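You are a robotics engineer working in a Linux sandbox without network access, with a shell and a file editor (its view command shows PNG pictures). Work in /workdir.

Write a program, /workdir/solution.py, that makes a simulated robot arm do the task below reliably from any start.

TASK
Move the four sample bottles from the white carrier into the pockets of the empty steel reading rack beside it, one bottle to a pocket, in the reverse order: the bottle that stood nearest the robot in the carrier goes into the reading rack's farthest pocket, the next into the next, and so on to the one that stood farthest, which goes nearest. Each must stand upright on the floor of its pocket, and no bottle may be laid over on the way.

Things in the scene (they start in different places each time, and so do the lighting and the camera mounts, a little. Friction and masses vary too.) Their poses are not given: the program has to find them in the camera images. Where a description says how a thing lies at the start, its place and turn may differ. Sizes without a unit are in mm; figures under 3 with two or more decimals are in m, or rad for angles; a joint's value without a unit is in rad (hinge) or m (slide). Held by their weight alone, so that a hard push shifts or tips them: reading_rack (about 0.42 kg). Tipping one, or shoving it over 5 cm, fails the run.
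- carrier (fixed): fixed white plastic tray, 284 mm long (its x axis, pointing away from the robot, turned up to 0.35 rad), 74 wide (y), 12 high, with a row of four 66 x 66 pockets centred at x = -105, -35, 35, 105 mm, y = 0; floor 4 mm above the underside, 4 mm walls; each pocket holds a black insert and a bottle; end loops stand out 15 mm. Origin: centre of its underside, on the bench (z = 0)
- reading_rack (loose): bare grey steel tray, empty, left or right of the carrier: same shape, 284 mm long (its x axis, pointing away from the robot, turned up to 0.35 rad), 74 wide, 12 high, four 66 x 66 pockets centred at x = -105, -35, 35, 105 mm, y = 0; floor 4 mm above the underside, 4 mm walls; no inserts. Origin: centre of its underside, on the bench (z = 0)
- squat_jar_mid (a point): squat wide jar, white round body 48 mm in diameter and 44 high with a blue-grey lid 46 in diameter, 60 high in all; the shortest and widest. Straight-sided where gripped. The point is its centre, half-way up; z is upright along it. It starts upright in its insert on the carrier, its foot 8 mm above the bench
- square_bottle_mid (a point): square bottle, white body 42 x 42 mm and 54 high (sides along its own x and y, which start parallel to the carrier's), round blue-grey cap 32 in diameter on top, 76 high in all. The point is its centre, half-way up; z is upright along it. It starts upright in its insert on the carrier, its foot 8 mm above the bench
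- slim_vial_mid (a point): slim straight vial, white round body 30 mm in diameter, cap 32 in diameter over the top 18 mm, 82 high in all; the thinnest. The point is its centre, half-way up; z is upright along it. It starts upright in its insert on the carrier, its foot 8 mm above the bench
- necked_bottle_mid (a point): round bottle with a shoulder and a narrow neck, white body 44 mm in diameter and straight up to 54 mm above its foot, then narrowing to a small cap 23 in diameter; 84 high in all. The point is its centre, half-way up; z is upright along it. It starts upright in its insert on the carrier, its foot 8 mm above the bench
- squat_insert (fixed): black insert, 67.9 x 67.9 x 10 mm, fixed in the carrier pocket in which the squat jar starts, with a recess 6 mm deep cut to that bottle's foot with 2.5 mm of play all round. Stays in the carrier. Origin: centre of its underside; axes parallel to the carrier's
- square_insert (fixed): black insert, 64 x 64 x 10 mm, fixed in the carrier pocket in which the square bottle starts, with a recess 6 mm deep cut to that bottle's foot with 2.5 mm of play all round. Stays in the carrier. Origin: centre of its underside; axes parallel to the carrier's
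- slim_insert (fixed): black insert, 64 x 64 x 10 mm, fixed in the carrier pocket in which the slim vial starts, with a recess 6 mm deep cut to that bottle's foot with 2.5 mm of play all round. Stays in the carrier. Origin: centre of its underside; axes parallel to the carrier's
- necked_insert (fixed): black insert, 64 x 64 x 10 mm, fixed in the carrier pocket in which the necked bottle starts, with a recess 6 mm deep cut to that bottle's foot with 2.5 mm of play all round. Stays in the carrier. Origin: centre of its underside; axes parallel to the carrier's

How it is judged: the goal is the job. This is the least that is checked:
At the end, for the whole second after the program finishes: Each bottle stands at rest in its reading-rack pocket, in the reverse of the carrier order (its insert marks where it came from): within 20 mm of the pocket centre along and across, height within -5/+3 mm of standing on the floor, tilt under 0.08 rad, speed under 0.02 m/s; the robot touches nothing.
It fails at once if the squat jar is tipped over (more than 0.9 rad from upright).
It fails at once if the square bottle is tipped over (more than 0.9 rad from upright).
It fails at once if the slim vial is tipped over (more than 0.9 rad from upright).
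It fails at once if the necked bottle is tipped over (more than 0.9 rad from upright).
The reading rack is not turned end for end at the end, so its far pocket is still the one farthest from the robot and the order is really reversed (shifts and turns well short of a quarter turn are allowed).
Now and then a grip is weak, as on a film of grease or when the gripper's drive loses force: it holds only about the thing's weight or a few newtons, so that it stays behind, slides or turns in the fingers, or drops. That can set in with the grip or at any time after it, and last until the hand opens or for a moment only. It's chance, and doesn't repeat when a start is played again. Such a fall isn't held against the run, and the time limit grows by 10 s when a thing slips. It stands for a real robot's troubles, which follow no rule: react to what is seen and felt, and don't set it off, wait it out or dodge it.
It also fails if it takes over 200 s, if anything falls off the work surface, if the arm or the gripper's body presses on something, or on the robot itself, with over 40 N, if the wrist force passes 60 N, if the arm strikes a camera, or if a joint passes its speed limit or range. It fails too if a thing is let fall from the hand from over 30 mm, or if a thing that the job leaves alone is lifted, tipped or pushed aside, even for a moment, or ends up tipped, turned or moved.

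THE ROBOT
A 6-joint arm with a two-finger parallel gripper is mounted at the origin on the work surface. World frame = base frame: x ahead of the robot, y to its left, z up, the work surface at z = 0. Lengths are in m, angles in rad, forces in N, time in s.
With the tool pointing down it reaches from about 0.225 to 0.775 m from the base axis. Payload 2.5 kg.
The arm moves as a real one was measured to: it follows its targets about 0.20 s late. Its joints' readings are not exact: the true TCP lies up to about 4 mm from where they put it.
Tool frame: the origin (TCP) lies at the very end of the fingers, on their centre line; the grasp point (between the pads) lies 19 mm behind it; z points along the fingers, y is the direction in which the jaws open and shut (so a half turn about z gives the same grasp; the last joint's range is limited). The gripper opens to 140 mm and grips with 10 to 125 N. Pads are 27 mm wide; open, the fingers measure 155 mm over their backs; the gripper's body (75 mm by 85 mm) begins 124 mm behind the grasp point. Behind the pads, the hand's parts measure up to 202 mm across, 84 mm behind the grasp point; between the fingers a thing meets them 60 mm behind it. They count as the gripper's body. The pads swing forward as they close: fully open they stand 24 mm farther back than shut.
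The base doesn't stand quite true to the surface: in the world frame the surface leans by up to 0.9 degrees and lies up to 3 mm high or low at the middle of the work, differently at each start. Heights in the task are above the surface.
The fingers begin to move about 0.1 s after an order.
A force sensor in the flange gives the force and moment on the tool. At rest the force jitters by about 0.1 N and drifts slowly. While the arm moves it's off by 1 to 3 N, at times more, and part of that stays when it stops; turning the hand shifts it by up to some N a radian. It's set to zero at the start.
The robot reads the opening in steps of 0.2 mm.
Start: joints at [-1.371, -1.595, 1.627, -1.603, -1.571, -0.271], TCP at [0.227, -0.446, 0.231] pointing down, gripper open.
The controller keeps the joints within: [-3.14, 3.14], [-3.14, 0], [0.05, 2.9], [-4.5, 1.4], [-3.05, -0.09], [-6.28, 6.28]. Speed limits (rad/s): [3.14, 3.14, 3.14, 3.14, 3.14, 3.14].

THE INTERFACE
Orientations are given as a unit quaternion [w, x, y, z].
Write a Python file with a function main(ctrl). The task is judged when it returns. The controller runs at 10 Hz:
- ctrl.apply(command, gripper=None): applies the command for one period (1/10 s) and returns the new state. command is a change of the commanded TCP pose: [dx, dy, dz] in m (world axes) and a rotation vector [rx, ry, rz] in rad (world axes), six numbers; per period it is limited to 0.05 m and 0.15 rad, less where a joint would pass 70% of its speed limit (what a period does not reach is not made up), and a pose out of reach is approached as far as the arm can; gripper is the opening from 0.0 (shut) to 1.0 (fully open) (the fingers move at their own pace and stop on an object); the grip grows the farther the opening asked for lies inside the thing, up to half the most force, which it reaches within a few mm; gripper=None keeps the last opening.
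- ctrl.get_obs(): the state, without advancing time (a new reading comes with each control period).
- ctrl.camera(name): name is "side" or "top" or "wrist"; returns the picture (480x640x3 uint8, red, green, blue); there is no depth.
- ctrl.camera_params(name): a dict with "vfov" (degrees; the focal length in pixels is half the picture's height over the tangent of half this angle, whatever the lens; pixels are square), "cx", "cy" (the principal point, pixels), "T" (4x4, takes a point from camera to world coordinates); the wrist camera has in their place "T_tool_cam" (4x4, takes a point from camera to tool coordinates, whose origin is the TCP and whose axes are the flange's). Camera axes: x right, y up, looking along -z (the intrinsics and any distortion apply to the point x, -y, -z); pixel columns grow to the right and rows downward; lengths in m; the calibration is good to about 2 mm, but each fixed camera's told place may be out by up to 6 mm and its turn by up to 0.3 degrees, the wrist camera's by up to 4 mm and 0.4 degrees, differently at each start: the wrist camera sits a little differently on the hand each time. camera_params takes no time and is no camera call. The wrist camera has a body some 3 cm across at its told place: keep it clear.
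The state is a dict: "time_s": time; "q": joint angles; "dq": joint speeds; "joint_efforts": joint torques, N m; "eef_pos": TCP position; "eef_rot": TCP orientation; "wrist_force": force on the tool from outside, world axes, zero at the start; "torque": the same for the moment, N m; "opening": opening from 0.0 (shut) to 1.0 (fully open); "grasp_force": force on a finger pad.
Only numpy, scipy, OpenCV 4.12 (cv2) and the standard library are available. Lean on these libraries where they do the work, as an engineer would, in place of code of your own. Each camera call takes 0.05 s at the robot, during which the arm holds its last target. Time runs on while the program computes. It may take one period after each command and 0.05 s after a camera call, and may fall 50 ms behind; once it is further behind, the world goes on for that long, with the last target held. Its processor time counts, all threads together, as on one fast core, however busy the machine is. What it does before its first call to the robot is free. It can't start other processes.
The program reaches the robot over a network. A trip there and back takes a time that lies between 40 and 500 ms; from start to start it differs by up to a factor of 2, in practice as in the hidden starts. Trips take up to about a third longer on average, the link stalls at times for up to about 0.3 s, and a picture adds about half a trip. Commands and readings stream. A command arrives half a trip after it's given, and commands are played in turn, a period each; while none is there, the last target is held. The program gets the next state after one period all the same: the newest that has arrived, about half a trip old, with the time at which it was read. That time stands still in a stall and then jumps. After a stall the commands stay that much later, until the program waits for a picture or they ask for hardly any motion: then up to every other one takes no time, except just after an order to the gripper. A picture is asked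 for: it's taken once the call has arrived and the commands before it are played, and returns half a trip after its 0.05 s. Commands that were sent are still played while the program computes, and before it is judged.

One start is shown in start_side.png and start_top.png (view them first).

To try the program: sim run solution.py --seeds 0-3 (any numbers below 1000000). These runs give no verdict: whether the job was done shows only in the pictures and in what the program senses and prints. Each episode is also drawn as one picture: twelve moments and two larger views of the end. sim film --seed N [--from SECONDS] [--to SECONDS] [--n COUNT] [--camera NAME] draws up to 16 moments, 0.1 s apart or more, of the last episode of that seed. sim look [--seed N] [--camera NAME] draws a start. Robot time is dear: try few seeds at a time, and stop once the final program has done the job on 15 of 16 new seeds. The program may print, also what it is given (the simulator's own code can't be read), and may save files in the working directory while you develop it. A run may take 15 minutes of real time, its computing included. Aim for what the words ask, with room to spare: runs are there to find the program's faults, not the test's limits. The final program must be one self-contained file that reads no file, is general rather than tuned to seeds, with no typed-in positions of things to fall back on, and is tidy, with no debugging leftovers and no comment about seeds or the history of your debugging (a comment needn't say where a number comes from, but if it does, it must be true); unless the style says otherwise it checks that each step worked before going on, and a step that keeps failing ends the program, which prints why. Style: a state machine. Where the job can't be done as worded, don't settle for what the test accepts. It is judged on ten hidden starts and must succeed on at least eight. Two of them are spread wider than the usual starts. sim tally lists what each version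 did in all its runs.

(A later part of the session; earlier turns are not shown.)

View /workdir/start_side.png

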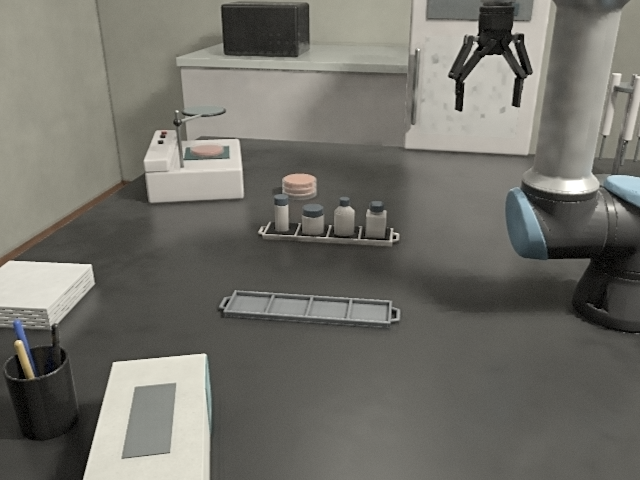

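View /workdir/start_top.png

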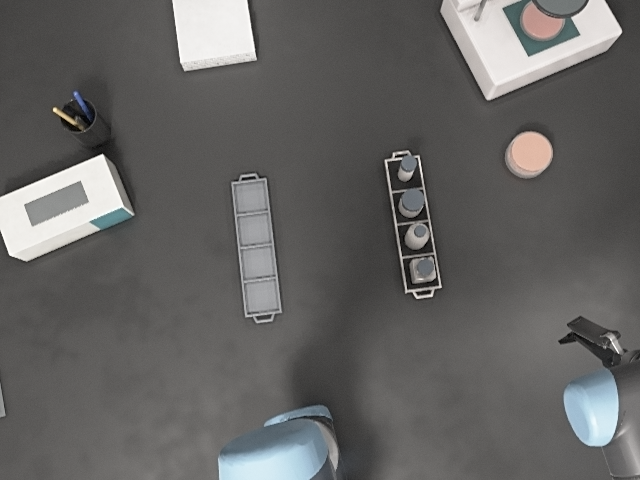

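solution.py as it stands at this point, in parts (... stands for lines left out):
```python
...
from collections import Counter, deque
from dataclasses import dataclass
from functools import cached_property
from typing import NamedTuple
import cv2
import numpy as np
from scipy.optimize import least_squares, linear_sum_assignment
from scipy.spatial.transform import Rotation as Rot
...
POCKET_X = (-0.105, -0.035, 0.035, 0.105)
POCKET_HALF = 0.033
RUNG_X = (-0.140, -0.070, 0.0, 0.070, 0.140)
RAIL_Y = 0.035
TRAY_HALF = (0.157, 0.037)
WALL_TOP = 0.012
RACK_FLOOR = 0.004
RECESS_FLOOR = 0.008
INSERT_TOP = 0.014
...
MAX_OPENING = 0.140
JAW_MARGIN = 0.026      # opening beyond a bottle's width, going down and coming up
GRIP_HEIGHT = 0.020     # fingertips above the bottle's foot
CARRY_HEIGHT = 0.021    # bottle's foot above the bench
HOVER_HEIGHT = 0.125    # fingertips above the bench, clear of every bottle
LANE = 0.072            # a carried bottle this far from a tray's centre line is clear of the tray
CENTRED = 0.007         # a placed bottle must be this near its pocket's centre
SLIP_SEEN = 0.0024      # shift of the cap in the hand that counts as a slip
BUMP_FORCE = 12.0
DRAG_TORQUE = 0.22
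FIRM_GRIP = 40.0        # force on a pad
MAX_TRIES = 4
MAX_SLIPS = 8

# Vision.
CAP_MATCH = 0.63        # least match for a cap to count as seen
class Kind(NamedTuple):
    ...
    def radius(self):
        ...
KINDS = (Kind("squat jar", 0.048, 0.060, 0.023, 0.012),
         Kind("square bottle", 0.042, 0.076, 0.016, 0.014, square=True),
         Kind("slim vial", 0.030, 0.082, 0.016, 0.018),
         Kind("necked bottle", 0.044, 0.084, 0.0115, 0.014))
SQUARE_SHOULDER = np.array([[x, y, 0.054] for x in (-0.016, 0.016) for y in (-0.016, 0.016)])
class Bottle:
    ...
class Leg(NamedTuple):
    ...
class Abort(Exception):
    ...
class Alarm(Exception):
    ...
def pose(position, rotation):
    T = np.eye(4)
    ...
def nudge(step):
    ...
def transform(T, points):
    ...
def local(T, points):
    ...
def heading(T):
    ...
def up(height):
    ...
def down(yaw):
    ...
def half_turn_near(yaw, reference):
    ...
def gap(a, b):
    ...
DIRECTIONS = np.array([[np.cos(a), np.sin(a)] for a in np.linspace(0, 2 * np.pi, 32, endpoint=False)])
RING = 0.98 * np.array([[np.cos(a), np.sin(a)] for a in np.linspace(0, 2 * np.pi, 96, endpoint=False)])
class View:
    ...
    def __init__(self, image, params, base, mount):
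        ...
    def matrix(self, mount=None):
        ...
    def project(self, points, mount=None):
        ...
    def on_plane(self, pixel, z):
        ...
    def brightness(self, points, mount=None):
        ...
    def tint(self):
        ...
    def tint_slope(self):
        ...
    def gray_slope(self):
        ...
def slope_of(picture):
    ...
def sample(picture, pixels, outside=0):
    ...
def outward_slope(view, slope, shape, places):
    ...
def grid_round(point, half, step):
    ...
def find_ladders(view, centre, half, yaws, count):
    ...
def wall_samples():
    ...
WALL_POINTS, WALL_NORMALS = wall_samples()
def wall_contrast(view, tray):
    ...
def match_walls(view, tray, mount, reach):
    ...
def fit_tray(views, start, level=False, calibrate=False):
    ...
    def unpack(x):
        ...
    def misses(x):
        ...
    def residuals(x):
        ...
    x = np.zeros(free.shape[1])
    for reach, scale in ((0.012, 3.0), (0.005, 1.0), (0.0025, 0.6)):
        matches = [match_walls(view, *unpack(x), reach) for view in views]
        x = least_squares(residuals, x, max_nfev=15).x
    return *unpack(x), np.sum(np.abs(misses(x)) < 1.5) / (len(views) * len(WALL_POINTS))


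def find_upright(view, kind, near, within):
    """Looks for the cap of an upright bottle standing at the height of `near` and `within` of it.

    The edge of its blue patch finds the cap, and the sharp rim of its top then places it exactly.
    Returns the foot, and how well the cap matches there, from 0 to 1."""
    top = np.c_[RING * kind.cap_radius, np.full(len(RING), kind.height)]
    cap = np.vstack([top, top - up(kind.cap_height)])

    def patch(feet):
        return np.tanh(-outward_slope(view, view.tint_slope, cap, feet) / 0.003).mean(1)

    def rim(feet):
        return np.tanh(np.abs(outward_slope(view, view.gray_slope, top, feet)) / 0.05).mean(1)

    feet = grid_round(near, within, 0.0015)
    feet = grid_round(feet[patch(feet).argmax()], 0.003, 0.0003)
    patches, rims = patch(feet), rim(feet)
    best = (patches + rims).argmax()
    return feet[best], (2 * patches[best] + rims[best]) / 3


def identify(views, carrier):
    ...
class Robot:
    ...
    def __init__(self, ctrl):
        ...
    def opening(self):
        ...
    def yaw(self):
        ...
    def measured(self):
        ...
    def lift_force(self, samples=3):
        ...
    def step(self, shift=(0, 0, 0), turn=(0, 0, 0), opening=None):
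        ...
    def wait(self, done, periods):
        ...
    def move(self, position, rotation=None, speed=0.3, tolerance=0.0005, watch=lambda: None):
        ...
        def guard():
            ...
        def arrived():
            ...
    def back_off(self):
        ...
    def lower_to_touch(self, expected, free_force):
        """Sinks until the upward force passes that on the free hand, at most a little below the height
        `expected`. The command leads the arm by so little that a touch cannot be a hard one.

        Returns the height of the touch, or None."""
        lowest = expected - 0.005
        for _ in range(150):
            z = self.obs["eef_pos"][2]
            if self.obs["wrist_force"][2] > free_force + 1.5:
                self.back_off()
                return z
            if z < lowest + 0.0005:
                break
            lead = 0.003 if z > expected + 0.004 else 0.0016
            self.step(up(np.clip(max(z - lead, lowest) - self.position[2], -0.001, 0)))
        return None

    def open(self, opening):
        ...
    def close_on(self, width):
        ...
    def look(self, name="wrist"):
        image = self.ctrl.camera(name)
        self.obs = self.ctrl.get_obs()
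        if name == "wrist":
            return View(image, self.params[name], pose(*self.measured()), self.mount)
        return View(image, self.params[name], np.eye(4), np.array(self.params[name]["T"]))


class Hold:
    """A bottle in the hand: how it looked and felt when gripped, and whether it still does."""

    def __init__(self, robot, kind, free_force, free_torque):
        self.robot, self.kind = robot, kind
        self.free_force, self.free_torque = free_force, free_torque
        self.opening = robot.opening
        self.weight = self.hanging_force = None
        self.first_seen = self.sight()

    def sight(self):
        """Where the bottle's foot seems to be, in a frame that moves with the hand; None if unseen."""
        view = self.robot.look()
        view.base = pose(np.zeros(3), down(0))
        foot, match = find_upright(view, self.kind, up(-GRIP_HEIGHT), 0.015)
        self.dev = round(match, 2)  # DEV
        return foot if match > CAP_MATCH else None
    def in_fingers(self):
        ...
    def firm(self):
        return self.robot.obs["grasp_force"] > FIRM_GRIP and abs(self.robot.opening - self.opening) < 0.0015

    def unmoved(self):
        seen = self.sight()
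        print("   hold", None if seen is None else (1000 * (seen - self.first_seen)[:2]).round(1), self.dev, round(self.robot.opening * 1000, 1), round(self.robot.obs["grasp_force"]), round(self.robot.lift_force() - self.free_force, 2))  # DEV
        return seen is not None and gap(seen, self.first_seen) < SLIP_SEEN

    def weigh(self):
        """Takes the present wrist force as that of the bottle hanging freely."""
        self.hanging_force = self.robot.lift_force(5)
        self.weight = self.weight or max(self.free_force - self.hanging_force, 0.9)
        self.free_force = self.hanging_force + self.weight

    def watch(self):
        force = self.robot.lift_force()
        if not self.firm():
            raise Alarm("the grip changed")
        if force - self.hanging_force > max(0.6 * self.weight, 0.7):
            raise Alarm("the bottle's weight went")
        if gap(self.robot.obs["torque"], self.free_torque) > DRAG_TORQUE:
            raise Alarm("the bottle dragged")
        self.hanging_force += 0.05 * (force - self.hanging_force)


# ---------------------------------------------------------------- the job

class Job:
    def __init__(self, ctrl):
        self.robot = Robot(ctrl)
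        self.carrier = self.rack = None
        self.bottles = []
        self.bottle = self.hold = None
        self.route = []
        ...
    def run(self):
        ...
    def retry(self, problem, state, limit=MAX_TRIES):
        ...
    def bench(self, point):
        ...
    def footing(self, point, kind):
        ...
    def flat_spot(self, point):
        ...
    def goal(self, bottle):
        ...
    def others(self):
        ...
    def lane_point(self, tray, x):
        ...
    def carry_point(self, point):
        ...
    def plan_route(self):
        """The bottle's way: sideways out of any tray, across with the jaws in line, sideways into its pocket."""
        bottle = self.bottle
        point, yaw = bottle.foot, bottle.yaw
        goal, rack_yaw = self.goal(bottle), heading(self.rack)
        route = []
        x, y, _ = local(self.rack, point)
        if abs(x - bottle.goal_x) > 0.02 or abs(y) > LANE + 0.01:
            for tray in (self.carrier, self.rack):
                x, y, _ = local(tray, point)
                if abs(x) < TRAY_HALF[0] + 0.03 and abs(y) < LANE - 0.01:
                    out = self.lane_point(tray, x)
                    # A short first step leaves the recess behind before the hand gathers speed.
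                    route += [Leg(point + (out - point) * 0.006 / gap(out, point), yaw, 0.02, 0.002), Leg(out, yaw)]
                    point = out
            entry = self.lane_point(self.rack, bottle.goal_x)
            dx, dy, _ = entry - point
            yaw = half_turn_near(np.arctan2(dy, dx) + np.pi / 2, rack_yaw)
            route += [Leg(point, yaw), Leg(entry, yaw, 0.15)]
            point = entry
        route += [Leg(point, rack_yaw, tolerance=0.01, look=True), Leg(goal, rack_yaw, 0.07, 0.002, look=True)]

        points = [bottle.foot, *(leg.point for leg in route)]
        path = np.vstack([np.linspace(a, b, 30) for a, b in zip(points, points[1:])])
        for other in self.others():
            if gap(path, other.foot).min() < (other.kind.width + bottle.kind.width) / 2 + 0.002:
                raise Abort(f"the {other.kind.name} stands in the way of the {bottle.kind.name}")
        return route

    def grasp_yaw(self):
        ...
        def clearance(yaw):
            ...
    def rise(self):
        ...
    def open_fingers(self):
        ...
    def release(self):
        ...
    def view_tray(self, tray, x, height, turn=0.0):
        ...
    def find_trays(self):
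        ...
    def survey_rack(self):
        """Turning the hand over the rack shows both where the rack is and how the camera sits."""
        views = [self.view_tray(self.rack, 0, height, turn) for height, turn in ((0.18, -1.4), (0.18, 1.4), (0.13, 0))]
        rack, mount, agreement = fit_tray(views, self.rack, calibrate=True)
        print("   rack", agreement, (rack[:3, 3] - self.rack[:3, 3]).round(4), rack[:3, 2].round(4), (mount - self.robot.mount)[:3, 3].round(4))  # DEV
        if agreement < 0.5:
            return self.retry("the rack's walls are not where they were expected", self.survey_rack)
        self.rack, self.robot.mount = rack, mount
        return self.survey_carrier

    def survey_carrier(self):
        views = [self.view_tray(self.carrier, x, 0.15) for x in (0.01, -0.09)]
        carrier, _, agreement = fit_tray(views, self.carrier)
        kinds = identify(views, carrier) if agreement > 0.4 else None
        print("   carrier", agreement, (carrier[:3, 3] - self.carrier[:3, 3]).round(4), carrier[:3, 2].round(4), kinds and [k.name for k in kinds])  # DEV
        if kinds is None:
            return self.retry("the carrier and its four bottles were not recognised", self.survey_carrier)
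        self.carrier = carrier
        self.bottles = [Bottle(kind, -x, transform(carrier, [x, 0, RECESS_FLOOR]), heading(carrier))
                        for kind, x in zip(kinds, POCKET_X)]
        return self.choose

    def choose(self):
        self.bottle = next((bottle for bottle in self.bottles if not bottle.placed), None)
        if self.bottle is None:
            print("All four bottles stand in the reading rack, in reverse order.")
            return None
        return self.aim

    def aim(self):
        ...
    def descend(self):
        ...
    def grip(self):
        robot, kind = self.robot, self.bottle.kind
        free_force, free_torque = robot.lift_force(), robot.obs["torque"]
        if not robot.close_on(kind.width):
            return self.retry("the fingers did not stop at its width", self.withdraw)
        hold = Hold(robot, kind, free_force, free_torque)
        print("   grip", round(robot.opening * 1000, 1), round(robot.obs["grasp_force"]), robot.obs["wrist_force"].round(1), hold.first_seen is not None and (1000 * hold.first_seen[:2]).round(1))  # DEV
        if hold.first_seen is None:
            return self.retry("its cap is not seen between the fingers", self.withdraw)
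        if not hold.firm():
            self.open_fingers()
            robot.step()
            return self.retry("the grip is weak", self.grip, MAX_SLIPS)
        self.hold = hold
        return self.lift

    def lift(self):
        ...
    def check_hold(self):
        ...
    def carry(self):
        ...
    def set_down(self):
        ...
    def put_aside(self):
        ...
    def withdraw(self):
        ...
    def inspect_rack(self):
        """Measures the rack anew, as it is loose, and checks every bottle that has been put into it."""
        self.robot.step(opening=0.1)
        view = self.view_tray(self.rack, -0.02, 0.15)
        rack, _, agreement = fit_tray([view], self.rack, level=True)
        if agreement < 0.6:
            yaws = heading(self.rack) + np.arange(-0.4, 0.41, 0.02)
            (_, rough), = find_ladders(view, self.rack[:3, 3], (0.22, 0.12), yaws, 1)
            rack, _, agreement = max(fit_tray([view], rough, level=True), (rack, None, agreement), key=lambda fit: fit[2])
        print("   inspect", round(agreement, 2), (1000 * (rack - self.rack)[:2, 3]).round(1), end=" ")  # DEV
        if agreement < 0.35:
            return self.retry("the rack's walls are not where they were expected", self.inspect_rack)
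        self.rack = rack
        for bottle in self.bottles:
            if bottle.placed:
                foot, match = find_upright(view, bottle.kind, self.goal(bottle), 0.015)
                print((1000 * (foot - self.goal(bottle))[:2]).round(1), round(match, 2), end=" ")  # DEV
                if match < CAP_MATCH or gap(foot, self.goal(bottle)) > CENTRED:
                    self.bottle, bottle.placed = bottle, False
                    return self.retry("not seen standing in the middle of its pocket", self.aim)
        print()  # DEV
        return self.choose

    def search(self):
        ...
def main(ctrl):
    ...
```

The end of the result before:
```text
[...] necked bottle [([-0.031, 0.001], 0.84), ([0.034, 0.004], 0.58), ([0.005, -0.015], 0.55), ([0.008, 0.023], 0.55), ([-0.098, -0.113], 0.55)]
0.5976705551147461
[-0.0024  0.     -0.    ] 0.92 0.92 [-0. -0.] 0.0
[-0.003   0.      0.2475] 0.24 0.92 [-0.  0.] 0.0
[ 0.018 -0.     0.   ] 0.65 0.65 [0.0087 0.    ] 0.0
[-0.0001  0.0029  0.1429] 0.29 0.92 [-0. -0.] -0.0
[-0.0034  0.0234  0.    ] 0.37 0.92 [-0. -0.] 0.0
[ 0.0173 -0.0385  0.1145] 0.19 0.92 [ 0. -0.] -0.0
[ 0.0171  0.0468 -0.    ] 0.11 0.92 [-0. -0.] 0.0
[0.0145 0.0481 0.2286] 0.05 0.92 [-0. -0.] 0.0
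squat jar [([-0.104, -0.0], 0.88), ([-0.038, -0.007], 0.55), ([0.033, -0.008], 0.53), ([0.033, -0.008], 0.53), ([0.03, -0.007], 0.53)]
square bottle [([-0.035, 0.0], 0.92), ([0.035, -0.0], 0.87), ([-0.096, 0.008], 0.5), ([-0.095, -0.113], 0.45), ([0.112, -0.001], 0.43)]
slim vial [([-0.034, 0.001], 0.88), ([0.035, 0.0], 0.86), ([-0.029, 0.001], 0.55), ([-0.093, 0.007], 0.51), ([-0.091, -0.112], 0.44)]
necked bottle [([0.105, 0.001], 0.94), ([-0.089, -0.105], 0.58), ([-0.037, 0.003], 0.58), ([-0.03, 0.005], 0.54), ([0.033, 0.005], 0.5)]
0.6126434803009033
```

```bash
cd /workdir; python3 - <<'E'
s=open('solution.py').read()
def between(a,b,new):
    global s
    i=s.index(a); j=s.index(b,i); s=s[:i]+new+s[j:]
def rep(a,b):
    global s
    assert s.count(a)==1,(a,s.count(a)); s=s.replace(a,b)
rep('''def find_upright(''','''def measure_tray(views, expected, **options):
    """The better of two fits: from the expected pose, and from a pattern search in the last view."""
    yaws = heading(expected) + np.arange(-0.4, 0.41, 0.02)
    (_, found), = find_ladders(views[-1], expected[:3, 3], (0.22, 0.12), yaws, 1)
    shift = [*local(expected, found[:3, 3])[:2], 0, 0, 0, heading(found) - heading(expected)]
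    return max((fit_tray(views, start, **options) for start in (expected, expected @ nudge(shift))),
               key=lambda fit: fit[2])


def find_upright(''')
rep("fit_tray(views, self.rack, calibrate=True)","measure_tray(views, self.rack, calibrate=True)")
rep("for x in (0.01, -0.09)]","for x in (-0.09, 0.0)]")
rep("fit_tray(views, self.carrier)","measure_tray(views, self.carrier)")
between("        rack, _, agreement = fit_tray([view], self.rack, level=True)",'        print("   inspect"',"        rack, _, agreement = measure_tray([view], self.rack, level=True)\n")
rep("if agreement < 0.35:","if agreement < 0.45:")
rep('''                    return self.retry("not seen standing in the middle of its pocket", self.aim)
''','''                    return self.retry("not seen standing in the middle of its pocket", self.aim)
                bottle.foot = foot
''')
rep("lead = 0.003 if","lead = 0.0026 if")
rep("Leg(goal, rack_yaw, 0.07,","Leg(goal, rack_yaw, 0.055,")
between("class Hold:","    def sight",'''class Hold:
    """A bottle in the hand: how it looked and felt when gripped, and whether it still does."""

    def __init__(self, robot, kind, free_force):
        self.robot, self.kind = robot, kind
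        self.free_force = free_force        # upward wrist force without the bottle's weight
        self.opening = robot.opening
        self.weight = self.hanging_force = self.hanging_torque = None
        self.first_seen = self.sight()

''')
between("    def weigh(self):","# ---------------------------------------------------------------- the job",'''    def weigh(self):
        """Takes the present wrist readings as those of the bottle hanging freely."""
        self.hanging_force, self.hanging_torque = self.robot.lift_force(5), self.robot.obs["torque"]
        self.weight = self.weight or max(self.free_force - self.hanging_force, 0.9)
        self.free_force = self.hanging_force + self.weight

    def watch(self):
        """Raises Alarm on a sudden change in how the bottle feels, and follows the sensor's slow drift."""
        force = self.robot.lift_force() - self.hanging_force
        torque = self.robot.obs["torque"] - self.hanging_torque
        if not self.firm():
            raise Alarm("the grip changed")
        if force > max(0.6 * self.weight, 0.7):
            raise Alarm("the bottle's weight went")
        if np.linalg.norm(torque[:2]) > DRAG_TORQUE:
            raise Alarm("the bottle dragged")
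        self.hanging_force += 0.05 * force
        self.hanging_torque = self.hanging_torque + 0.05 * torque


''')
rep('free_force, free_torque = robot.lift_force(), robot.obs["torque"]','free_force = robot.lift_force()')
rep("Hold(robot, kind, free_force, free_torque)","Hold(robot, kind, free_force)")
rep("DRAG_TORQUE = 0.22","DRAG_TORQUE = 0.2")
rep('''            print("All four bottles stand in the reading rack, in reverse order.")
''','''            offsets = ", ".join(f"{b.kind.name} {1000 * gap(b.foot, self.goal(b)):.1f} mm" for b in self.bottles)
            print(f"Done: the bottles stand in the rack in reverse order. Off their pockets' centres: {offsets}.")
''')
open('src.py','w').write(s)
E
cat > mk.sh <<'E'
grep -v '# DEV$' src.py > solution.py; cat src.py rec.py > dev.py
E
sh mk.sh; python3 -m pyflakes solution.py; sim run dev.py --seeds 11-13 | grep -v -e ' aim$' ; cat solution.py
```

```text
seed 11: ran (99.26 s, 0.92 s of it while the program computed)
  peaks (forces smoothed over 0.04 s; joint_speed as a share of its limit): {'wrist_N': 10.98, 'joint_speed': 0.41}
  printed:
       trays [(0.87, array([ 0.59 , -0.189]), np.float64(-0.26), np.float32(1.0631623)), (0.85, array([0.589, 0.082]), np.float64(-0.32), np.float32(3.92415))]
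       rack 1.0 [ 0.011  -0.0002 -0.0005] [-0.0101  0.0031  0.9999] [ 0.0021 -0.0027 -0.0001]
       match [0.95 0.97 0.99 0.97] [186. 152.  70. 217.]
       carrier 0.8466666666666667 [ 0.0103  0.0015 -0.0025] [-0.0035  0.0021  1.    ] ['necked bottle', 'squat jar', 'slim vial', 'square bottle']
       aim necked bottle [-2.1  1.2  0. ] 0.92
       grip 41.6 61 [-1.6 -1.   8.8] [1.5 0.6]
       hold [0. 0.] 0.85 41.6 62 -1.52
       hold [ 0.  -0.3] 0.86 41.6 62 -1.22
       hold [0. 0.] 0.77 41.6 62 -1.68
       touch 0.9
       inspect 0.99 [-0.2 -0.1] [1.5 0.9] 0.96 
       aim squat jar [-1.8 -0.6  0. ] 0.97
       grip 44.8 62 [0.3 1.3 7.2] [ 0.9 -0.3]
       hold [-0.   0.9] 0.83 45.2 53 -2.3
       hold [-0.  -0.3] 0.85 45.2 53 -2.02
       hold [0.3 0.9] 0.8 45.2 53 -2.7
       touch 0.3
       inspect 0.99 [ 0.1 -0.1] [1.5 1.2] 0.96 [ 0.  -0.6] 0.85 
       aim slim vial [-1.8 -0.6  0. ] 0.96
       grip 30.6 61 [1.5 0.7 2. ] [-0.3  0.3]
       hold [0.3 0.3] 0.93 30.6 61 -1.1
       hold [0.3 0. ] 0.86 30.6 61 -1.1
       hold [0.3 0. ] 0.79 30.6 61 -1.41
       touch -0.7
       inspect 0.95 [0.  0.1] [1.8 0.9] 0.97 [ 0.3 -0.3] 0.88 [1.2 0.9] 0.86 
       aim square bottle [-1.8  0.3  0. ] 0.93
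       grip 40.2 61 [ 0.9 -0.7  3.6] [0.3 0.3]
       hold [-0.9 -0.3] 0.92 40.2 62 -1.73
       hold [0. 0.] 0.92 40.2 62 -1.54
       hold [0. 0.] 0.88 40.2 62 -1.4
       touch -1.2
       inspect 0.89 [ 0.  -0.1] [1.5 0.9] 0.97 [0.3 0. ] 0.87 [1.2 0.9] 0.91 [1.8 0.3] 0.93 
    Done: the bottles stand in the rack in reverse order. Off their pockets' centres: necked bottle 1.7 mm, squat jar 0.3 mm, slim vial 1.5 mm, square bottle 1.8 mm.
    saved d/run_21408189_451.pkl
seed 12: ran (111.34 s, 0.89 s of it while the program computed)
  peaks (forces smoothed over 0.04 s; joint_speed as a share of its limit): {'wrist_N': 14.76, 'joint_speed': 0.41}
  printed:
       trays [(0.89, array([0.546, 0.185]), np.float64(-0.28), np.float32(1.0261216)), (0.83, array([ 0.551, -0.189]), np.float64(-0.22), np.float32(3.6242566))]
       rack 1.0 [ 0.0014 -0.0005  0.004 ] [-0.0087  0.001   1.    ] [-0.0011 -0.0018  0.0007]
       match [0.99 0.95 0.99 0.98] [146. 215.  77. 146.]
       carrier 0.84 [ 0.0011 -0.0027  0.0057] [-0.0032  0.0017  1.    ] ['squat jar', 'square bottle', 'slim vial', 'necked bottle']
       aim squat jar [-0.6 -0.3  0. ] 0.95
       grip 44.6 63 [-0.7  1.6  7.7] [-0.3  0.6]
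       hold [ 0.3 -0.3] 0.89 44.6 59 -1.65
       hold [-0.3 -0.3] 0.87 44.6 59 -1.44
       hold [ 0.  -0.3] 0.88 44.6 59 -2.07
       touch 1.5
       inspect 1.0 [-0. -0.] [-0.3  0. ] 0.88 
       aim square bottle [-1.2  1.2  0. ] 0.91
       grip 41.8 7 [ 0.6 -2.1  0.7] [-0.6  0.3]
    43.9 s: square bottle: the grip is weak
       grip 40.0 61 [-1.7 -0.2  6.4] [-0.3  0. ]
       hold [-0.3  0.3] 0.86 40.0 62 -2.15
       hold [0. 0.] 0.88 40.0 62 -2.11
       hold [0.3 0.9] 0.87 40.0 62 -2.37
       touch 0.1
       inspect 1.0 [ 0. -0.] [-1.8 -0.3] 0.87 [0.3 1.5] 0.97 
       aim slim vial [-2.4  0.3  0. ] 0.93
       grip 30.4 61 [ 0.4 -0.7  2.2] [0.  0.3]
       hold [0.3 0. ] 0.89 30.4 61 -0.79
       hold [0.3 0. ] 0.93 30.4 61 -0.74
       hold [ 0.  -0.3] 0.91 30.4 61 -1.11
       touch -1.6
       inspect 0.96 [-0. -0.] [-2.1  0. ] 0.85 [0.6 1.2] 0.97 [1.2 0. ] 0.83 
       aim necked bottle [-3.6  1.2  0. ] 0.89
       grip 41.4 62 [-0.5 -1.   4.6] [0.9 0.3]
       hold [ 0.3 -0.3] 0.87 41.4 62 -2.61
       hold [0. 0.] 0.88 41.4 62 -2.31
       hold [0. 0.] 0.87 41.4 62 -2.71
       touch -2.5
       inspect 0.91 [ 0.1 -0. ] [-0.3  0. ] 0.86 [0.3 1.2] 0.97 [ 0.6 -0.9] 0.82 [ 2.7 -0.3] 0.91 
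    Done: the bottles stand in the rack in reverse order. Off their pockets' centres: squat jar 0.3 mm, square bottle 1.2 mm, slim vial 1.1 mm, necked bottle 2.7 mm.
    saved d/run_21414601_451.pkl
seed 13: ran (110.3 s, 0.83 s of it while the program computed)
  peaks (forces smoothed over 0.04 s; joint_speed as a share of its limit): {'wrist_N': 14.77, 'joint_speed': 0.4}
  printed:
       trays [(0.96, array([ 0.533, -0.159]), np.float64(-0.16), np.float32(3.3392498)), (0.87, array([0.566, 0.143]), np.float64(-0.36), np.float32(1.0328915))]
       rack 1.0 [-0.0039 -0.0015  0.0038] [ 2.8e-03 -4.0e-04  1.0e+00] [-0.001  -0.0032  0.0007]
       match [0.98 0.95 0.96 0.95] [141. 217.  82. 157.]
       carrier 0.8533333333333334 [-0.0022 -0.0026  0.0022] [6.e-04 3.e-04 1.e+00] ['squat jar', 'square bottle', 'slim vial', 'necked bottle']
       aim squat jar [0.9 0.  0. ] 0.94
       grip 44.8 61 [-3.8 -1.7 13.3] [-1.8  0.6]
       hold [0.3 0. ] 0.84 44.6 62 -1.58
       hold [0.3 0. ] 0.88 44.6 62 -1.41
       hold [ 0.6 -0.3] 0.83 44.6 62 -1.91
       touch -0.5
       inspect 1.0 [-0.2  0.1] [-0.9  0.6] 0.87 
       aim square bottle [-0.6 -0.3  0. ] 0.94
       grip 40.2 61 [-1.9 -2.3  7.5] [-0.3  0.3]
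       hold [-0.6 -0.3] 0.86 40.0 62 -2.0
       hold [0.  0.3] 0.84 40.0 62 -2.23
       hold [0.3 0. ] 0.8 40.0 62 -1.8
       touch -0.3
       inspect 1.0 [-0. -0.] [-0.9  0.6] 0.87 [1.2 0. ] 0.95 
       aim slim vial [-0.9 -0.9  0. ] 0.89
       grip 30.4 61 [ 1.  -2.5  2.3] [-0.6  0.6]
       hold [0. 0.] 0.84 30.4 61 -1.09
       hold [ 0.6 -0.9] 0.91 30.4 61 -0.7
       hold [ 0.9 -0.9] 0.83 30.4 61 -1.29
       touch -0.2
       inspect 0.96 [ 0.  -0.1] [-0.9  0.6] 0.87 [1.2 0. ] 0.95 [1.2 0.3] 0.83 
       aim necked bottle [-0.6 -0.9  0. ] 0.87
       grip 41.4 62 [-0.3 -1.9  5.3] [-0.6  0.3]
       hold [0.6 0. ] 0.83 41.4 62 -1.56
       hold [0.6 0. ] 0.82 41.4 62 -1.51
       hold [0.9 0. ] 0.81 41.4 62 -1.66
       touch 0.7
       inspect 0.92 [0.1 0.1] [-0.9  0.6] 0.87 [1.2 0. ] 0.95 [0.9 0.3] 0.86 [ 0.3 -0.3] 0.93 
    Done: the bottles stand in the rack in reverse order. Off their pockets' centres: squat jar 1.1 mm, square bottle 1.2 mm, slim vial 0.9 mm, necked bottle 0.4 mm.
    saved d/run_21422163_451.pkl
seed 11 drawn, picture: /workdir/pics/film_15_11.png
seed 12 drawn, picture: /workdir/pics/film_15_12.png
seed 13 drawn, picture: /workdir/pics/film_15_13.png
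3 run
"""Moves four sample bottles from the carrier into the reading rack, in reverse order.

The top camera finds the two trays by the ladder pattern of their walls. The wrist camera is
calibrated on the rack, then measures the trays and, by their blue caps, the bottles. Each bottle
is carried low and along the line of the jaws, so that one that slips lands on its foot between
the pads. A slip is felt at the wrist or seen in the hand; the bottle is then stood on the nearest
flat spot and picked up afresh. `Job` is the state machine: each state returns the next.

Lengths are in metres and angles in radians.
"""
from collections import Counter, deque
from dataclasses import dataclass
from functools import cached_property
from typing import NamedTuple

import cv2
import numpy as np
from scipy.optimize import least_squares, linear_sum_assignment
from scipy.spatial.transform import Rotation as Rot

cv2.setNumThreads(1)

# Trays, in their own frames.
POCKET_X = (-0.105, -0.035, 0.035, 0.105)
POCKET_HALF = 0.033
RUNG_X = (-0.140, -0.070, 0.0, 0.070, 0.140)
RAIL_Y = 0.035
TRAY_HALF = (0.157, 0.037)
WALL_TOP = 0.012
RACK_FLOOR = 0.004
RECESS_FLOOR = 0.008
INSERT_TOP = 0.014

# Handling.
MAX_OPENING = 0.140
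JAW_MARGIN = 0.026      # opening beyond a bottle's width, going down and coming up
GRIP_HEIGHT = 0.020     # fingertips above the bottle's foot
CARRY_HEIGHT = 0.021    # bottle's foot above the bench
HOVER_HEIGHT = 0.125    # fingertips above the bench, clear of every bottle
LANE = 0.072            # a carried bottle this far from a tray's centre line is clear of the tray
CENTRED = 0.007         # a placed bottle must be this near its pocket's centre
SLIP_SEEN = 0.0024      # shift of the cap in the hand that counts as a slip
BUMP_FORCE = 12.0
DRAG_TORQUE = 0.2
FIRM_GRIP = 40.0        # force on a pad
MAX_TRIES = 4
MAX_SLIPS = 8

# Vision.
CAP_MATCH = 0.63        # least match for a cap to count as seen


class Kind(NamedTuple):
    name: str
    width: float
    height: float
    cap_radius: float
    cap_height: float
    square: bool = False

    @property
    def radius(self):
        return self.width / 2 * (np.sqrt(2) if self.square else 1)


KINDS = (Kind("squat jar", 0.048, 0.060, 0.023, 0.012),
         Kind("square bottle", 0.042, 0.076, 0.016, 0.014, square=True),
         Kind("slim vial", 0.030, 0.082, 0.016, 0.018),
         Kind("necked bottle", 0.044, 0.084, 0.0115, 0.014))
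SQUARE_SHOULDER = np.array([[x, y, 0.054] for x in (-0.016, 0.016) for y in (-0.016, 0.016)])


@dataclass(eq=False)
class Bottle:
    kind: Kind
    goal_x: float           # its pocket along the rack
    foot: np.ndarray        # where it was last known to stand
    yaw: float              # a heading of the hand that meets it squarely
    placed: bool = False


class Leg(NamedTuple):
    """One move of the hand with a bottle in it."""
    point: np.ndarray
    yaw: float
    speed: float = 0.1
    tolerance: float | None = None      # wait for the arm to come this near
    look: bool = False                  # then check the bottle by sight


class Abort(Exception):
    """The job cannot go on."""


class Alarm(Exception):
    """Something unexpected was felt during a move."""


# ---------------------------------------------------------------- geometry

def pose(position, rotation):
    T = np.eye(4)
    T[:3, :3], T[:3, 3] = rotation.as_matrix(), position
    return T


def nudge(step):
    return pose(step[:3], Rot.from_rotvec(step[3:]))


def transform(T, points):
    return np.asarray(points) @ T[:3, :3].T + T[:3, 3]


def local(T, points):
    return (np.asarray(points) - T[:3, 3]) @ T[:3, :3]


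def heading(T):
    return np.arctan2(T[1, 0], T[0, 0])


def up(height):
    return np.array([0.0, 0.0, height])


def down(yaw):
    """The tool pointing down, with its jaws across the heading `yaw`."""
    return Rot.from_euler("z", yaw) * Rot.from_euler("x", np.pi)


def half_turn_near(yaw, reference):
    return reference + (yaw - reference + np.pi / 2) % np.pi - np.pi / 2


def gap(a, b):
    return np.linalg.norm(np.subtract(a, b)[..., :2], axis=-1)


# ---------------------------------------------------------------- vision

DIRECTIONS = np.array([[np.cos(a), np.sin(a)] for a in np.linspace(0, 2 * np.pi, 32, endpoint=False)])
RING = 0.98 * np.array([[np.cos(a), np.sin(a)] for a in np.linspace(0, 2 * np.pi, 96, endpoint=False)])


class View:
    """A picture and the camera that took it, which sits at `mount` in the frame `base`."""

    def __init__(self, image, params, base, mount):
        self.image, self.base, self.mount = image, base, mount
        f = image.shape[0] / 2 / np.tan(np.radians(params["vfov"]) / 2)
        self.K = np.array([[f, 0, -params["cx"]], [0, -f, -params["cy"]], [0, 0, -1]])
        self.gray = cv2.cvtColor(image, cv2.COLOR_RGB2GRAY).astype(np.float32)

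    def matrix(self, mount=None):
        return self.K @ np.linalg.inv(self.base @ (self.mount if mount is None else mount))[:3]

    def project(self, points, mount=None):
        P = self.matrix(mount)
        h = np.asarray(points) @ P[:, :3].T + P[:, 3]
        return h[..., :2] / h[..., 2:]

    def on_plane(self, pixel, z):
        P = self.matrix()
        h = np.linalg.solve(np.c_[P[:, :2], P[:, 2] * z + P[:, 3]], [*pixel, 1])
        return np.r_[h[:2] / h[2], z]

    def brightness(self, points, mount=None):
        pixels = self.project(points, mount)
        return sample(self.gray, pixels.reshape(-1, *pixels.shape[-2:]), np.nan).reshape(pixels.shape[:-1])

    @cached_property
    def tint(self):
        """Blueness, zero for the bench."""
        red, _, blue = cv2.split(cv2.GaussianBlur(self.image.astype(np.float32), (0, 0), 1.5))
        tint = (blue - red) / (blue + red + 30)
        return tint - np.median(tint[::8, ::8])

    @cached_property
    def tint_slope(self):
        return slope_of(self.tint)

    @cached_property
    def gray_slope(self):
        return slope_of(np.log(self.gray + 30))


def slope_of(picture):
    return cv2.merge([cv2.Sobel(picture, cv2.CV_32F, *order, scale=1 / 8) for order in ((1, 0), (0, 1))])


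def sample(picture, pixels, outside=0):
    return cv2.remap(picture, pixels.astype(np.float32), None, cv2.INTER_LINEAR, borderValue=outside)


def outward_slope(view, slope, shape, places):
    """The slope of a picture out through the outline of a convex shape, for each of its trial places."""
    outline = shape[(view.project(shape + places.mean(0)) @ DIRECTIONS.T).argmax(0)]
    return np.einsum("pdk,dk->pd", sample(slope, view.project(places[:, None] + outline)), DIRECTIONS)


def grid_round(point, half, step):
    steps = np.linspace(-half, half, 2 * round(half / step) + 1)
    return point + np.stack(np.meshgrid(steps, steps, 0), -1).reshape(-1, 3)


def find_ladders(view, centre, half, yaws, count):
    """The best `count` matches of a tray's wall pattern within `half` of `centre`, as (score, pose)."""
    cell = 0.002
    nx, ny = (2 * int(h / cell) + 1 for h in half)
    cells = np.array([[cell, 0, -cell * (nx // 2)], [0, cell, -cell * (ny // 2)], [0, 0, WALL_TOP], [0, 0, 1]])
    log = np.log(view.gray + 10)
    found = []
    for yaw in yaws:
        turn = Rot.from_euler("z", yaw)
        grid = pose(centre, turn) @ cells
        flat = cv2.warpPerspective(log, view.matrix() @ grid, (nx, ny), borderMode=cv2.BORDER_REPLICATE,
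                                   flags=cv2.INTER_LINEAR | cv2.WARP_INVERSE_MAP)
        ridges = []
        for axis, smoothing, wall in ((0, (5, 1), (135, 2)), (1, (1, 5), (1, 31))):
            line = cv2.blur(flat, smoothing)
            ridge = line - np.maximum(np.roll(line, 2, axis), np.roll(line, -2, axis))
            ridges.append(cv2.blur(np.clip(10 * ridge, 0, 1), wall))
        k = int(RAIL_Y / cell)
        rails = np.sqrt(np.abs(np.roll(ridges[0], k, 0) * np.roll(ridges[0], -k - 1, 0)))
        rungs = np.mean([np.roll(ridges[1], -round(x / cell), 1) for x in RUNG_X], axis=0)
        score = np.sqrt(np.abs(rails * rungs))
        for _ in range(count):
            _, best, _, (i, j) = cv2.minMaxLoc(score)
            found.append((best, pose((grid @ [i, j, 1])[:3] - up(WALL_TOP), turn)))
            score[max(j - 30, 0):j + 30, max(i - 120, 0):i + 120] = 0
    picked = []
    for best, T in sorted(found, key=lambda match: -match[0]):
        if all(np.any(np.abs(local(other, T[:3, 3])[:2]) > 2 * np.array(TRAY_HALF)) for _, other in picked):
            picked.append((best, T))
            if len(picked) == count:
                break
    return picked
< truncated lines 356-618 >
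...torque
        if not self.firm():
            raise Alarm("the grip changed")
        if force > max(0.6 * self.weight, 0.7):
            raise Alarm("the bottle's weight went")
        if np.linalg.norm(torque[:2]) > DRAG_TORQUE:
            raise Alarm("the bottle dragged")
        self.hanging_force += 0.05 * force
        self.hanging_torque = self.hanging_torque + 0.05 * torque


# ---------------------------------------------------------------- the job

class Job:
    def __init__(self, ctrl):
        self.robot = Robot(ctrl)
        self.carrier = self.rack = None
        self.bottles = []
        self.bottle = self.hold = None
        self.route = []
        self.failures = Counter()

    def run(self):
        state = self.find_trays
        try:
            while state is not None:
                try:
                    state = state()
                except Alarm as alarm:
                    state = self.retry(str(alarm), self.put_aside if self.hold else self.withdraw)
        except Abort as reason:
            print(f"Stopped: {reason}.")

    def retry(self, problem, state, limit=MAX_TRIES):
        """Notes a failed step and goes on with `state`, unless it has failed too often."""
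        if self.bottle:
            problem = f"{self.bottle.kind.name}: {problem}"
        self.failures[problem] += 1
        if self.failures[problem] >= limit:
            raise Abort(f"{problem}, {limit} times over")
        print(f"{self.robot.obs['time_s']:.1f} s: {problem}")
        return state

    # ---- what is where

    def bench(self, point):
        """The spot on the bench under a point, its height taken from the nearer trays."""
        heights, weights = [], []
        for tray in (self.carrier, self.rack):
            x, y, z = local(tray, point)
            heights.append(point[2] - z)
            weights.append(1 / (y ** 2 + 1e-5))
        return np.r_[point[:2], np.average(heights, weights=weights)]

    def footing(self, point, kind):
        """Where a bottle's foot comes to rest under a point, and whether that spot is flat."""
        for tray, floor, top, play in ((self.carrier, RECESS_FLOOR, INSERT_TOP, 0.005),
                                       (self.rack, RACK_FLOOR, WALL_TOP, POCKET_HALF - kind.width / 2)):
            x, y, _ = local(tray, point)
            if max(np.abs(np.subtract(POCKET_X, x)).min(), abs(y)) < play:
                return transform(tray, [x, y, floor]), True
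            if np.all(np.abs([x, y]) < np.add(TRAY_HALF, kind.width / 2)):
                return transform(tray, [x, y, top]), False
        return self.bench(point), True

    def flat_spot(self, point):
        """The nearest flat place for the bottle in hand: its pocket, where it came from, or the bench."""
        bottle = self.bottle
        if gap(point, self.goal(bottle)) < 0.02:
            return self.goal(bottle)
        if gap(point, bottle.foot) < 0.01 and self.footing(bottle.foot, bottle.kind)[1]:
            return bottle.foot
        spot, flat = self.footing(point, bottle.kind)
        if flat:
            return spot
        tray = min(self.carrier, self.rack, key=lambda tray: abs(local(tray, point)[1]))
        return self.bench(self.lane_point(tray, local(tray, point)[0]))

    def goal(self, bottle):
        return transform(self.rack, [bottle.goal_x, 0, RACK_FLOOR])

    def others(self):
        return [bottle for bottle in self.bottles if bottle is not self.bottle]

    def lane_point(self, tray, x):
        """The spot beside a tray, level with `x` along it, on the side that faces the other tray."""
        other = self.rack if tray is self.carrier else self.carrier
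        return transform(tray, [x, LANE * np.sign(local(tray, other[:3, 3])[1]), 0])

    def carry_point(self, point):
        return self.bench(point) + up(CARRY_HEIGHT + GRIP_HEIGHT)

    def plan_route(self):
        """The bottle's way: sideways out of any tray, across with the jaws in line, sideways into its pocket."""
        bottle = self.bottle
        point, yaw = bottle.foot, bottle.yaw
        goal, rack_yaw = self.goal(bottle), heading(self.rack)
        route = []
        x, y, _ = local(self.rack, point)
        if abs(x - bottle.goal_x) > 0.02 or abs(y) > LANE + 0.01:
            for tray in (self.carrier, self.rack):
                x, y, _ = local(tray, point)
                if abs(x) < TRAY_HALF[0] + 0.03 and abs(y) < LANE - 0.01:
                    out = self.lane_point(tray, x)
                    # A short first step leaves the recess behind before the hand gathers speed.
                    route += [Leg(point + (out - point) * 0.006 / gap(out, point), yaw, 0.02, 0.002), Leg(out, yaw)]
                    point = out
            entry = self.lane_point(self.rack, bottle.goal_x)
            dx, dy, _ = entry - point
            yaw = half_turn_near(np.arctan2(dy, dx) + np.pi / 2, rack_yaw)
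            route += [Leg(point, yaw), Leg(entry, yaw, 0.15)]
            point = entry
        route += [Leg(point, rack_yaw, tolerance=0.01, look=True), Leg(goal, rack_yaw, 0.055, 0.002, look=True)]

        points = [bottle.foot, *(leg.point for leg in route)]
        path = np.vstack([np.linspace(a, b, 30) for a, b in zip(points, points[1:])])
        for other in self.others():
            if gap(path, other.foot).min() < (other.kind.width + bottle.kind.width) / 2 + 0.002:
                raise Abort(f"the {other.kind.name} stands in the way of the {bottle.kind.name}")
        return route

    def grasp_yaw(self):
        """The heading nearest the bottle's own at which the open fingers clear the other bottles."""
        bottle = self.bottle
        reach = (bottle.kind.width + JAW_MARGIN) / 2 + np.array([0.005, 0.025])

        def clearance(yaw):
            fingers = bottle.foot + np.outer(np.r_[reach, -reach], [-np.sin(yaw), np.cos(yaw), 0])
            return min(0.02, *(gap(fingers, other.foot).min() - other.kind.radius for other in self.others()))

        turns = (0, 90) if bottle.kind.square else (0, 30, -30, 60, -60, 90)
        return half_turn_near(max(bottle.yaw + np.radians(turns), key=clearance), heading(self.rack))

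    # ---- moves shared by the states

    def rise(self):
        height = HOVER_HEIGHT + self.bench(self.robot.position)[2] - self.robot.position[2]
        if height > 0.01:
            self.robot.move(self.robot.position + up(height), speed=0.2, tolerance=0.015)

    def open_fingers(self):
        if not self.robot.open(self.bottle.kind.width + JAW_MARGIN):
            raise Abort("the gripper does not open")

    def release(self):
        self.open_fingers()
        self.bottle.foot, _ = self.footing(self.robot.position, self.bottle.kind)
        self.bottle.yaw, self.hold = self.robot.yaw, None
        self.rise()

    def view_tray(self, tray, x, height, turn=0.0):
        self.robot.move(transform(tray, [x, 0, height]), down(heading(tray) + turn))
        return self.robot.look()

    # ---- states

    def find_trays(self):
        view = self.robot.look("top")
        middle = view.on_plane(np.array(view.gray.shape[::-1]) / 2, 0)
        found = find_ladders(view, middle, (0.42, 0.55), np.arange(-0.66, 0.67, 0.02), 2)
        if len(found) < 2 or found[1][0] < 0.22:
            return self.retry("the top camera does not show both trays", self.find_trays)
        self.rack, self.carrier = sorted((tray for _, tray in found), key=lambda tray: wall_contrast(view, tray))
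        return self.survey_rack

    def survey_rack(self):
        """Turning the hand over the rack shows both where the rack is and how the camera sits."""
        views = [self.view_tray(self.rack, 0, height, turn) for height, turn in ((0.18, -1.4), (0.18, 1.4), (0.13, 0))]
        rack, mount, agreement = measure_tray(views, self.rack, calibrate=True)
        if agreement < 0.5:
            return self.retry("the rack's walls are not where they were expected", self.survey_rack)
        self.rack, self.robot.mount = rack, mount
        return self.survey_carrier

    def survey_carrier(self):
        views = [self.view_tray(self.carrier, x, 0.15) for x in (-0.09, 0.0)]
        carrier, _, agreement = measure_tray(views, self.carrier)
        kinds = identify(views, carrier) if agreement > 0.4 else None
        if kinds is None:
            return self.retry("the carrier and its four bottles were not recognised", self.survey_carrier)
        self.carrier = carrier
        self.bottles = [Bottle(kind, -x, transform(carrier, [x, 0, RECESS_FLOOR]), heading(carrier))
                        for kind, x in zip(kinds, POCKET_X)]
        return self.choose

    def choose(self):
        self.bottle = next((bottle for bottle in self.bottles if not bottle.placed), None)
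        if self.bottle is None:
            offsets = ", ".join(f"{b.kind.name} {1000 * gap(b.foot, self.goal(b)):.1f} mm" for b in self.bottles)
            print(f"Done: the bottles stand in the rack in reverse order. Off their pockets' centres: {offsets}.")
            return None
        return self.aim

    def aim(self):
        robot, bottle = self.robot, self.bottle
        robot.step(opening=bottle.kind.width + JAW_MARGIN)
        robot.move(self.bench(bottle.foot) + up(HOVER_HEIGHT), down(self.grasp_yaw()))
        view = robot.look()
        foot, match = find_upright(view, bottle.kind, bottle.foot, 0.03)
        if match < CAP_MATCH:
            return self.retry("not seen standing where it was expected", self.search)
        bottle.foot, _ = find_upright(view, bottle.kind, self.footing(foot, bottle.kind)[0], 0.006)
        bottle.yaw = self.grasp_yaw()
        self.route = self.plan_route()
        return self.descend

    def descend(self):
        robot, bottle = self.robot, self.bottle
        above = np.r_[bottle.foot[:2], robot.position[2] - 0.005]
        robot.move(above, down(bottle.yaw), tolerance=0.002 if gap(above, robot.position) > 0.005 else None)
        robot.move(bottle.foot + up(GRIP_HEIGHT), speed=0.13, tolerance=0.001)
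        return self.grip

    def grip(self):
        robot, kind = self.robot, self.bottle.kind
        free_force = robot.lift_force()
        if not robot.close_on(kind.width):
            return self.retry("the fingers did not stop at its width", self.withdraw)
        hold = Hold(robot, kind, free_force)
        if hold.first_seen is None:
            return self.retry("its cap is not seen between the fingers", self.withdraw)
        if not hold.firm():
            self.open_fingers()
            robot.step()
            return self.retry("the grip is weak", self.grip, MAX_SLIPS)
        self.hold = hold
        return self.lift

    def lift(self):
        self.robot.move(self.carry_point(self.robot.position), speed=0.05, tolerance=0.001)
        return self.check_hold

    def check_hold(self):
        if not self.hold.unmoved():
            return self.retry("it slipped in the fingers", self.put_aside, MAX_SLIPS)
        if self.route and not self.hold.firm():
            return self.retry("the grip is weak", self.put_aside, MAX_SLIPS)
        self.hold.weigh()
        return self.carry if self.route else self.set_down

    def carry(self):
        robot, leg = self.robot, self.route[0]
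        try:
            robot.move(self.carry_point(leg.point), down(leg.yaw), leg.speed, leg.tolerance, self.hold.watch)
        except Alarm as alarm:
            robot.wait(lambda: np.linalg.norm(robot.obs["eef_pos"] - robot.position) < 0.001, 12)
            return self.retry(f"stopped for a look, as {alarm}", self.check_hold, MAX_SLIPS)
        self.route.pop(0)
        return self.check_hold if leg.look else self.carry

    def set_down(self):
        robot, bottle = self.robot, self.bottle
        expected = self.goal(bottle)[2] + GRIP_HEIGHT
        touch = robot.lower_to_touch(expected, self.hold.free_force)
        bottle.placed = touch is not None and abs(touch - expected) < 0.0045
        self.release()
        if not bottle.placed:
            return self.retry("it did not meet the pocket's floor at the right height", self.inspect_rack)
        return self.inspect_rack

    def put_aside(self):
        """Stands a badly held bottle on the nearest flat spot, so that it can be gripped afresh."""
        robot, bottle = self.robot, self.bottle
        if self.hold.in_fingers():
            spot = self.flat_spot(robot.position)
            if gap(spot, robot.position) > 0.001:
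                robot.move(robot.position + up(0.003), speed=0.02, tolerance=None)
                robot.move(np.r_[spot[:2], robot.position[2]], speed=0.05, tolerance=0.001)
            robot.lower_to_touch(spot[2] + GRIP_HEIGHT + 0.003, self.hold.free_force)
        self.release()
        near_rack = abs(local(self.rack, bottle.foot)[1]) < LANE + 0.01
        return self.inspect_rack if near_rack else self.aim

    def withdraw(self):
        """Gets the empty hand clear and starts the present step over."""
        if self.bottle is None:
            return self.survey_rack
        self.open_fingers()
        self.rise()
        return self.inspect_rack if self.bottle.placed else self.aim

    def inspect_rack(self):
        """Measures the rack anew, as it is loose, and checks every bottle that has been put into it."""
        self.robot.step(opening=0.1)
        view = self.view_tray(self.rack, -0.02, 0.15)
        rack, _, agreement = measure_tray([view], self.rack, level=True)
        if agreement < 0.45:
            return self.retry("the rack's walls are not where they were expected", self.inspect_rack)
        self.rack = rack
        for bottle in self.bottles:
            if bottle.placed:
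                foot, match = find_upright(view, bottle.kind, self.goal(bottle), 0.015)
                if match < CAP_MATCH or gap(foot, self.goal(bottle)) > CENTRED:
                    self.bottle, bottle.placed = bottle, False
                    return self.retry("not seen standing in the middle of its pocket", self.aim)
                bottle.foot = foot
        return self.choose

    def search(self):
        """Looks from higher up for a bottle that is not where it was left."""
        robot, bottle = self.robot, self.bottle
        robot.step(opening=MAX_OPENING)
        for turn in (0.0, 1.4, -1.4):
            robot.move(self.bench(bottle.foot) + up(0.2), down(heading(self.rack) + turn))
            view = robot.look()
            sightings = [find_upright(view, bottle.kind, tile, 0.025)
                         for tile in grid_round(self.bench(bottle.foot), 0.15, 0.05)]
            for foot, match in sorted(sightings, key=lambda sighting: -sighting[1]):
                if match > CAP_MATCH and all(gap(foot, other.foot) > 0.033 for other in self.others()):
                    bottle.foot = self.footing(foot, bottle.kind)[0]
                    return self.aim
        raise Abort(f"the {bottle.kind.name} is not seen standing anywhere near; it has fallen over or gone")


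def main(ctrl):
    Job(ctrl).run()
```

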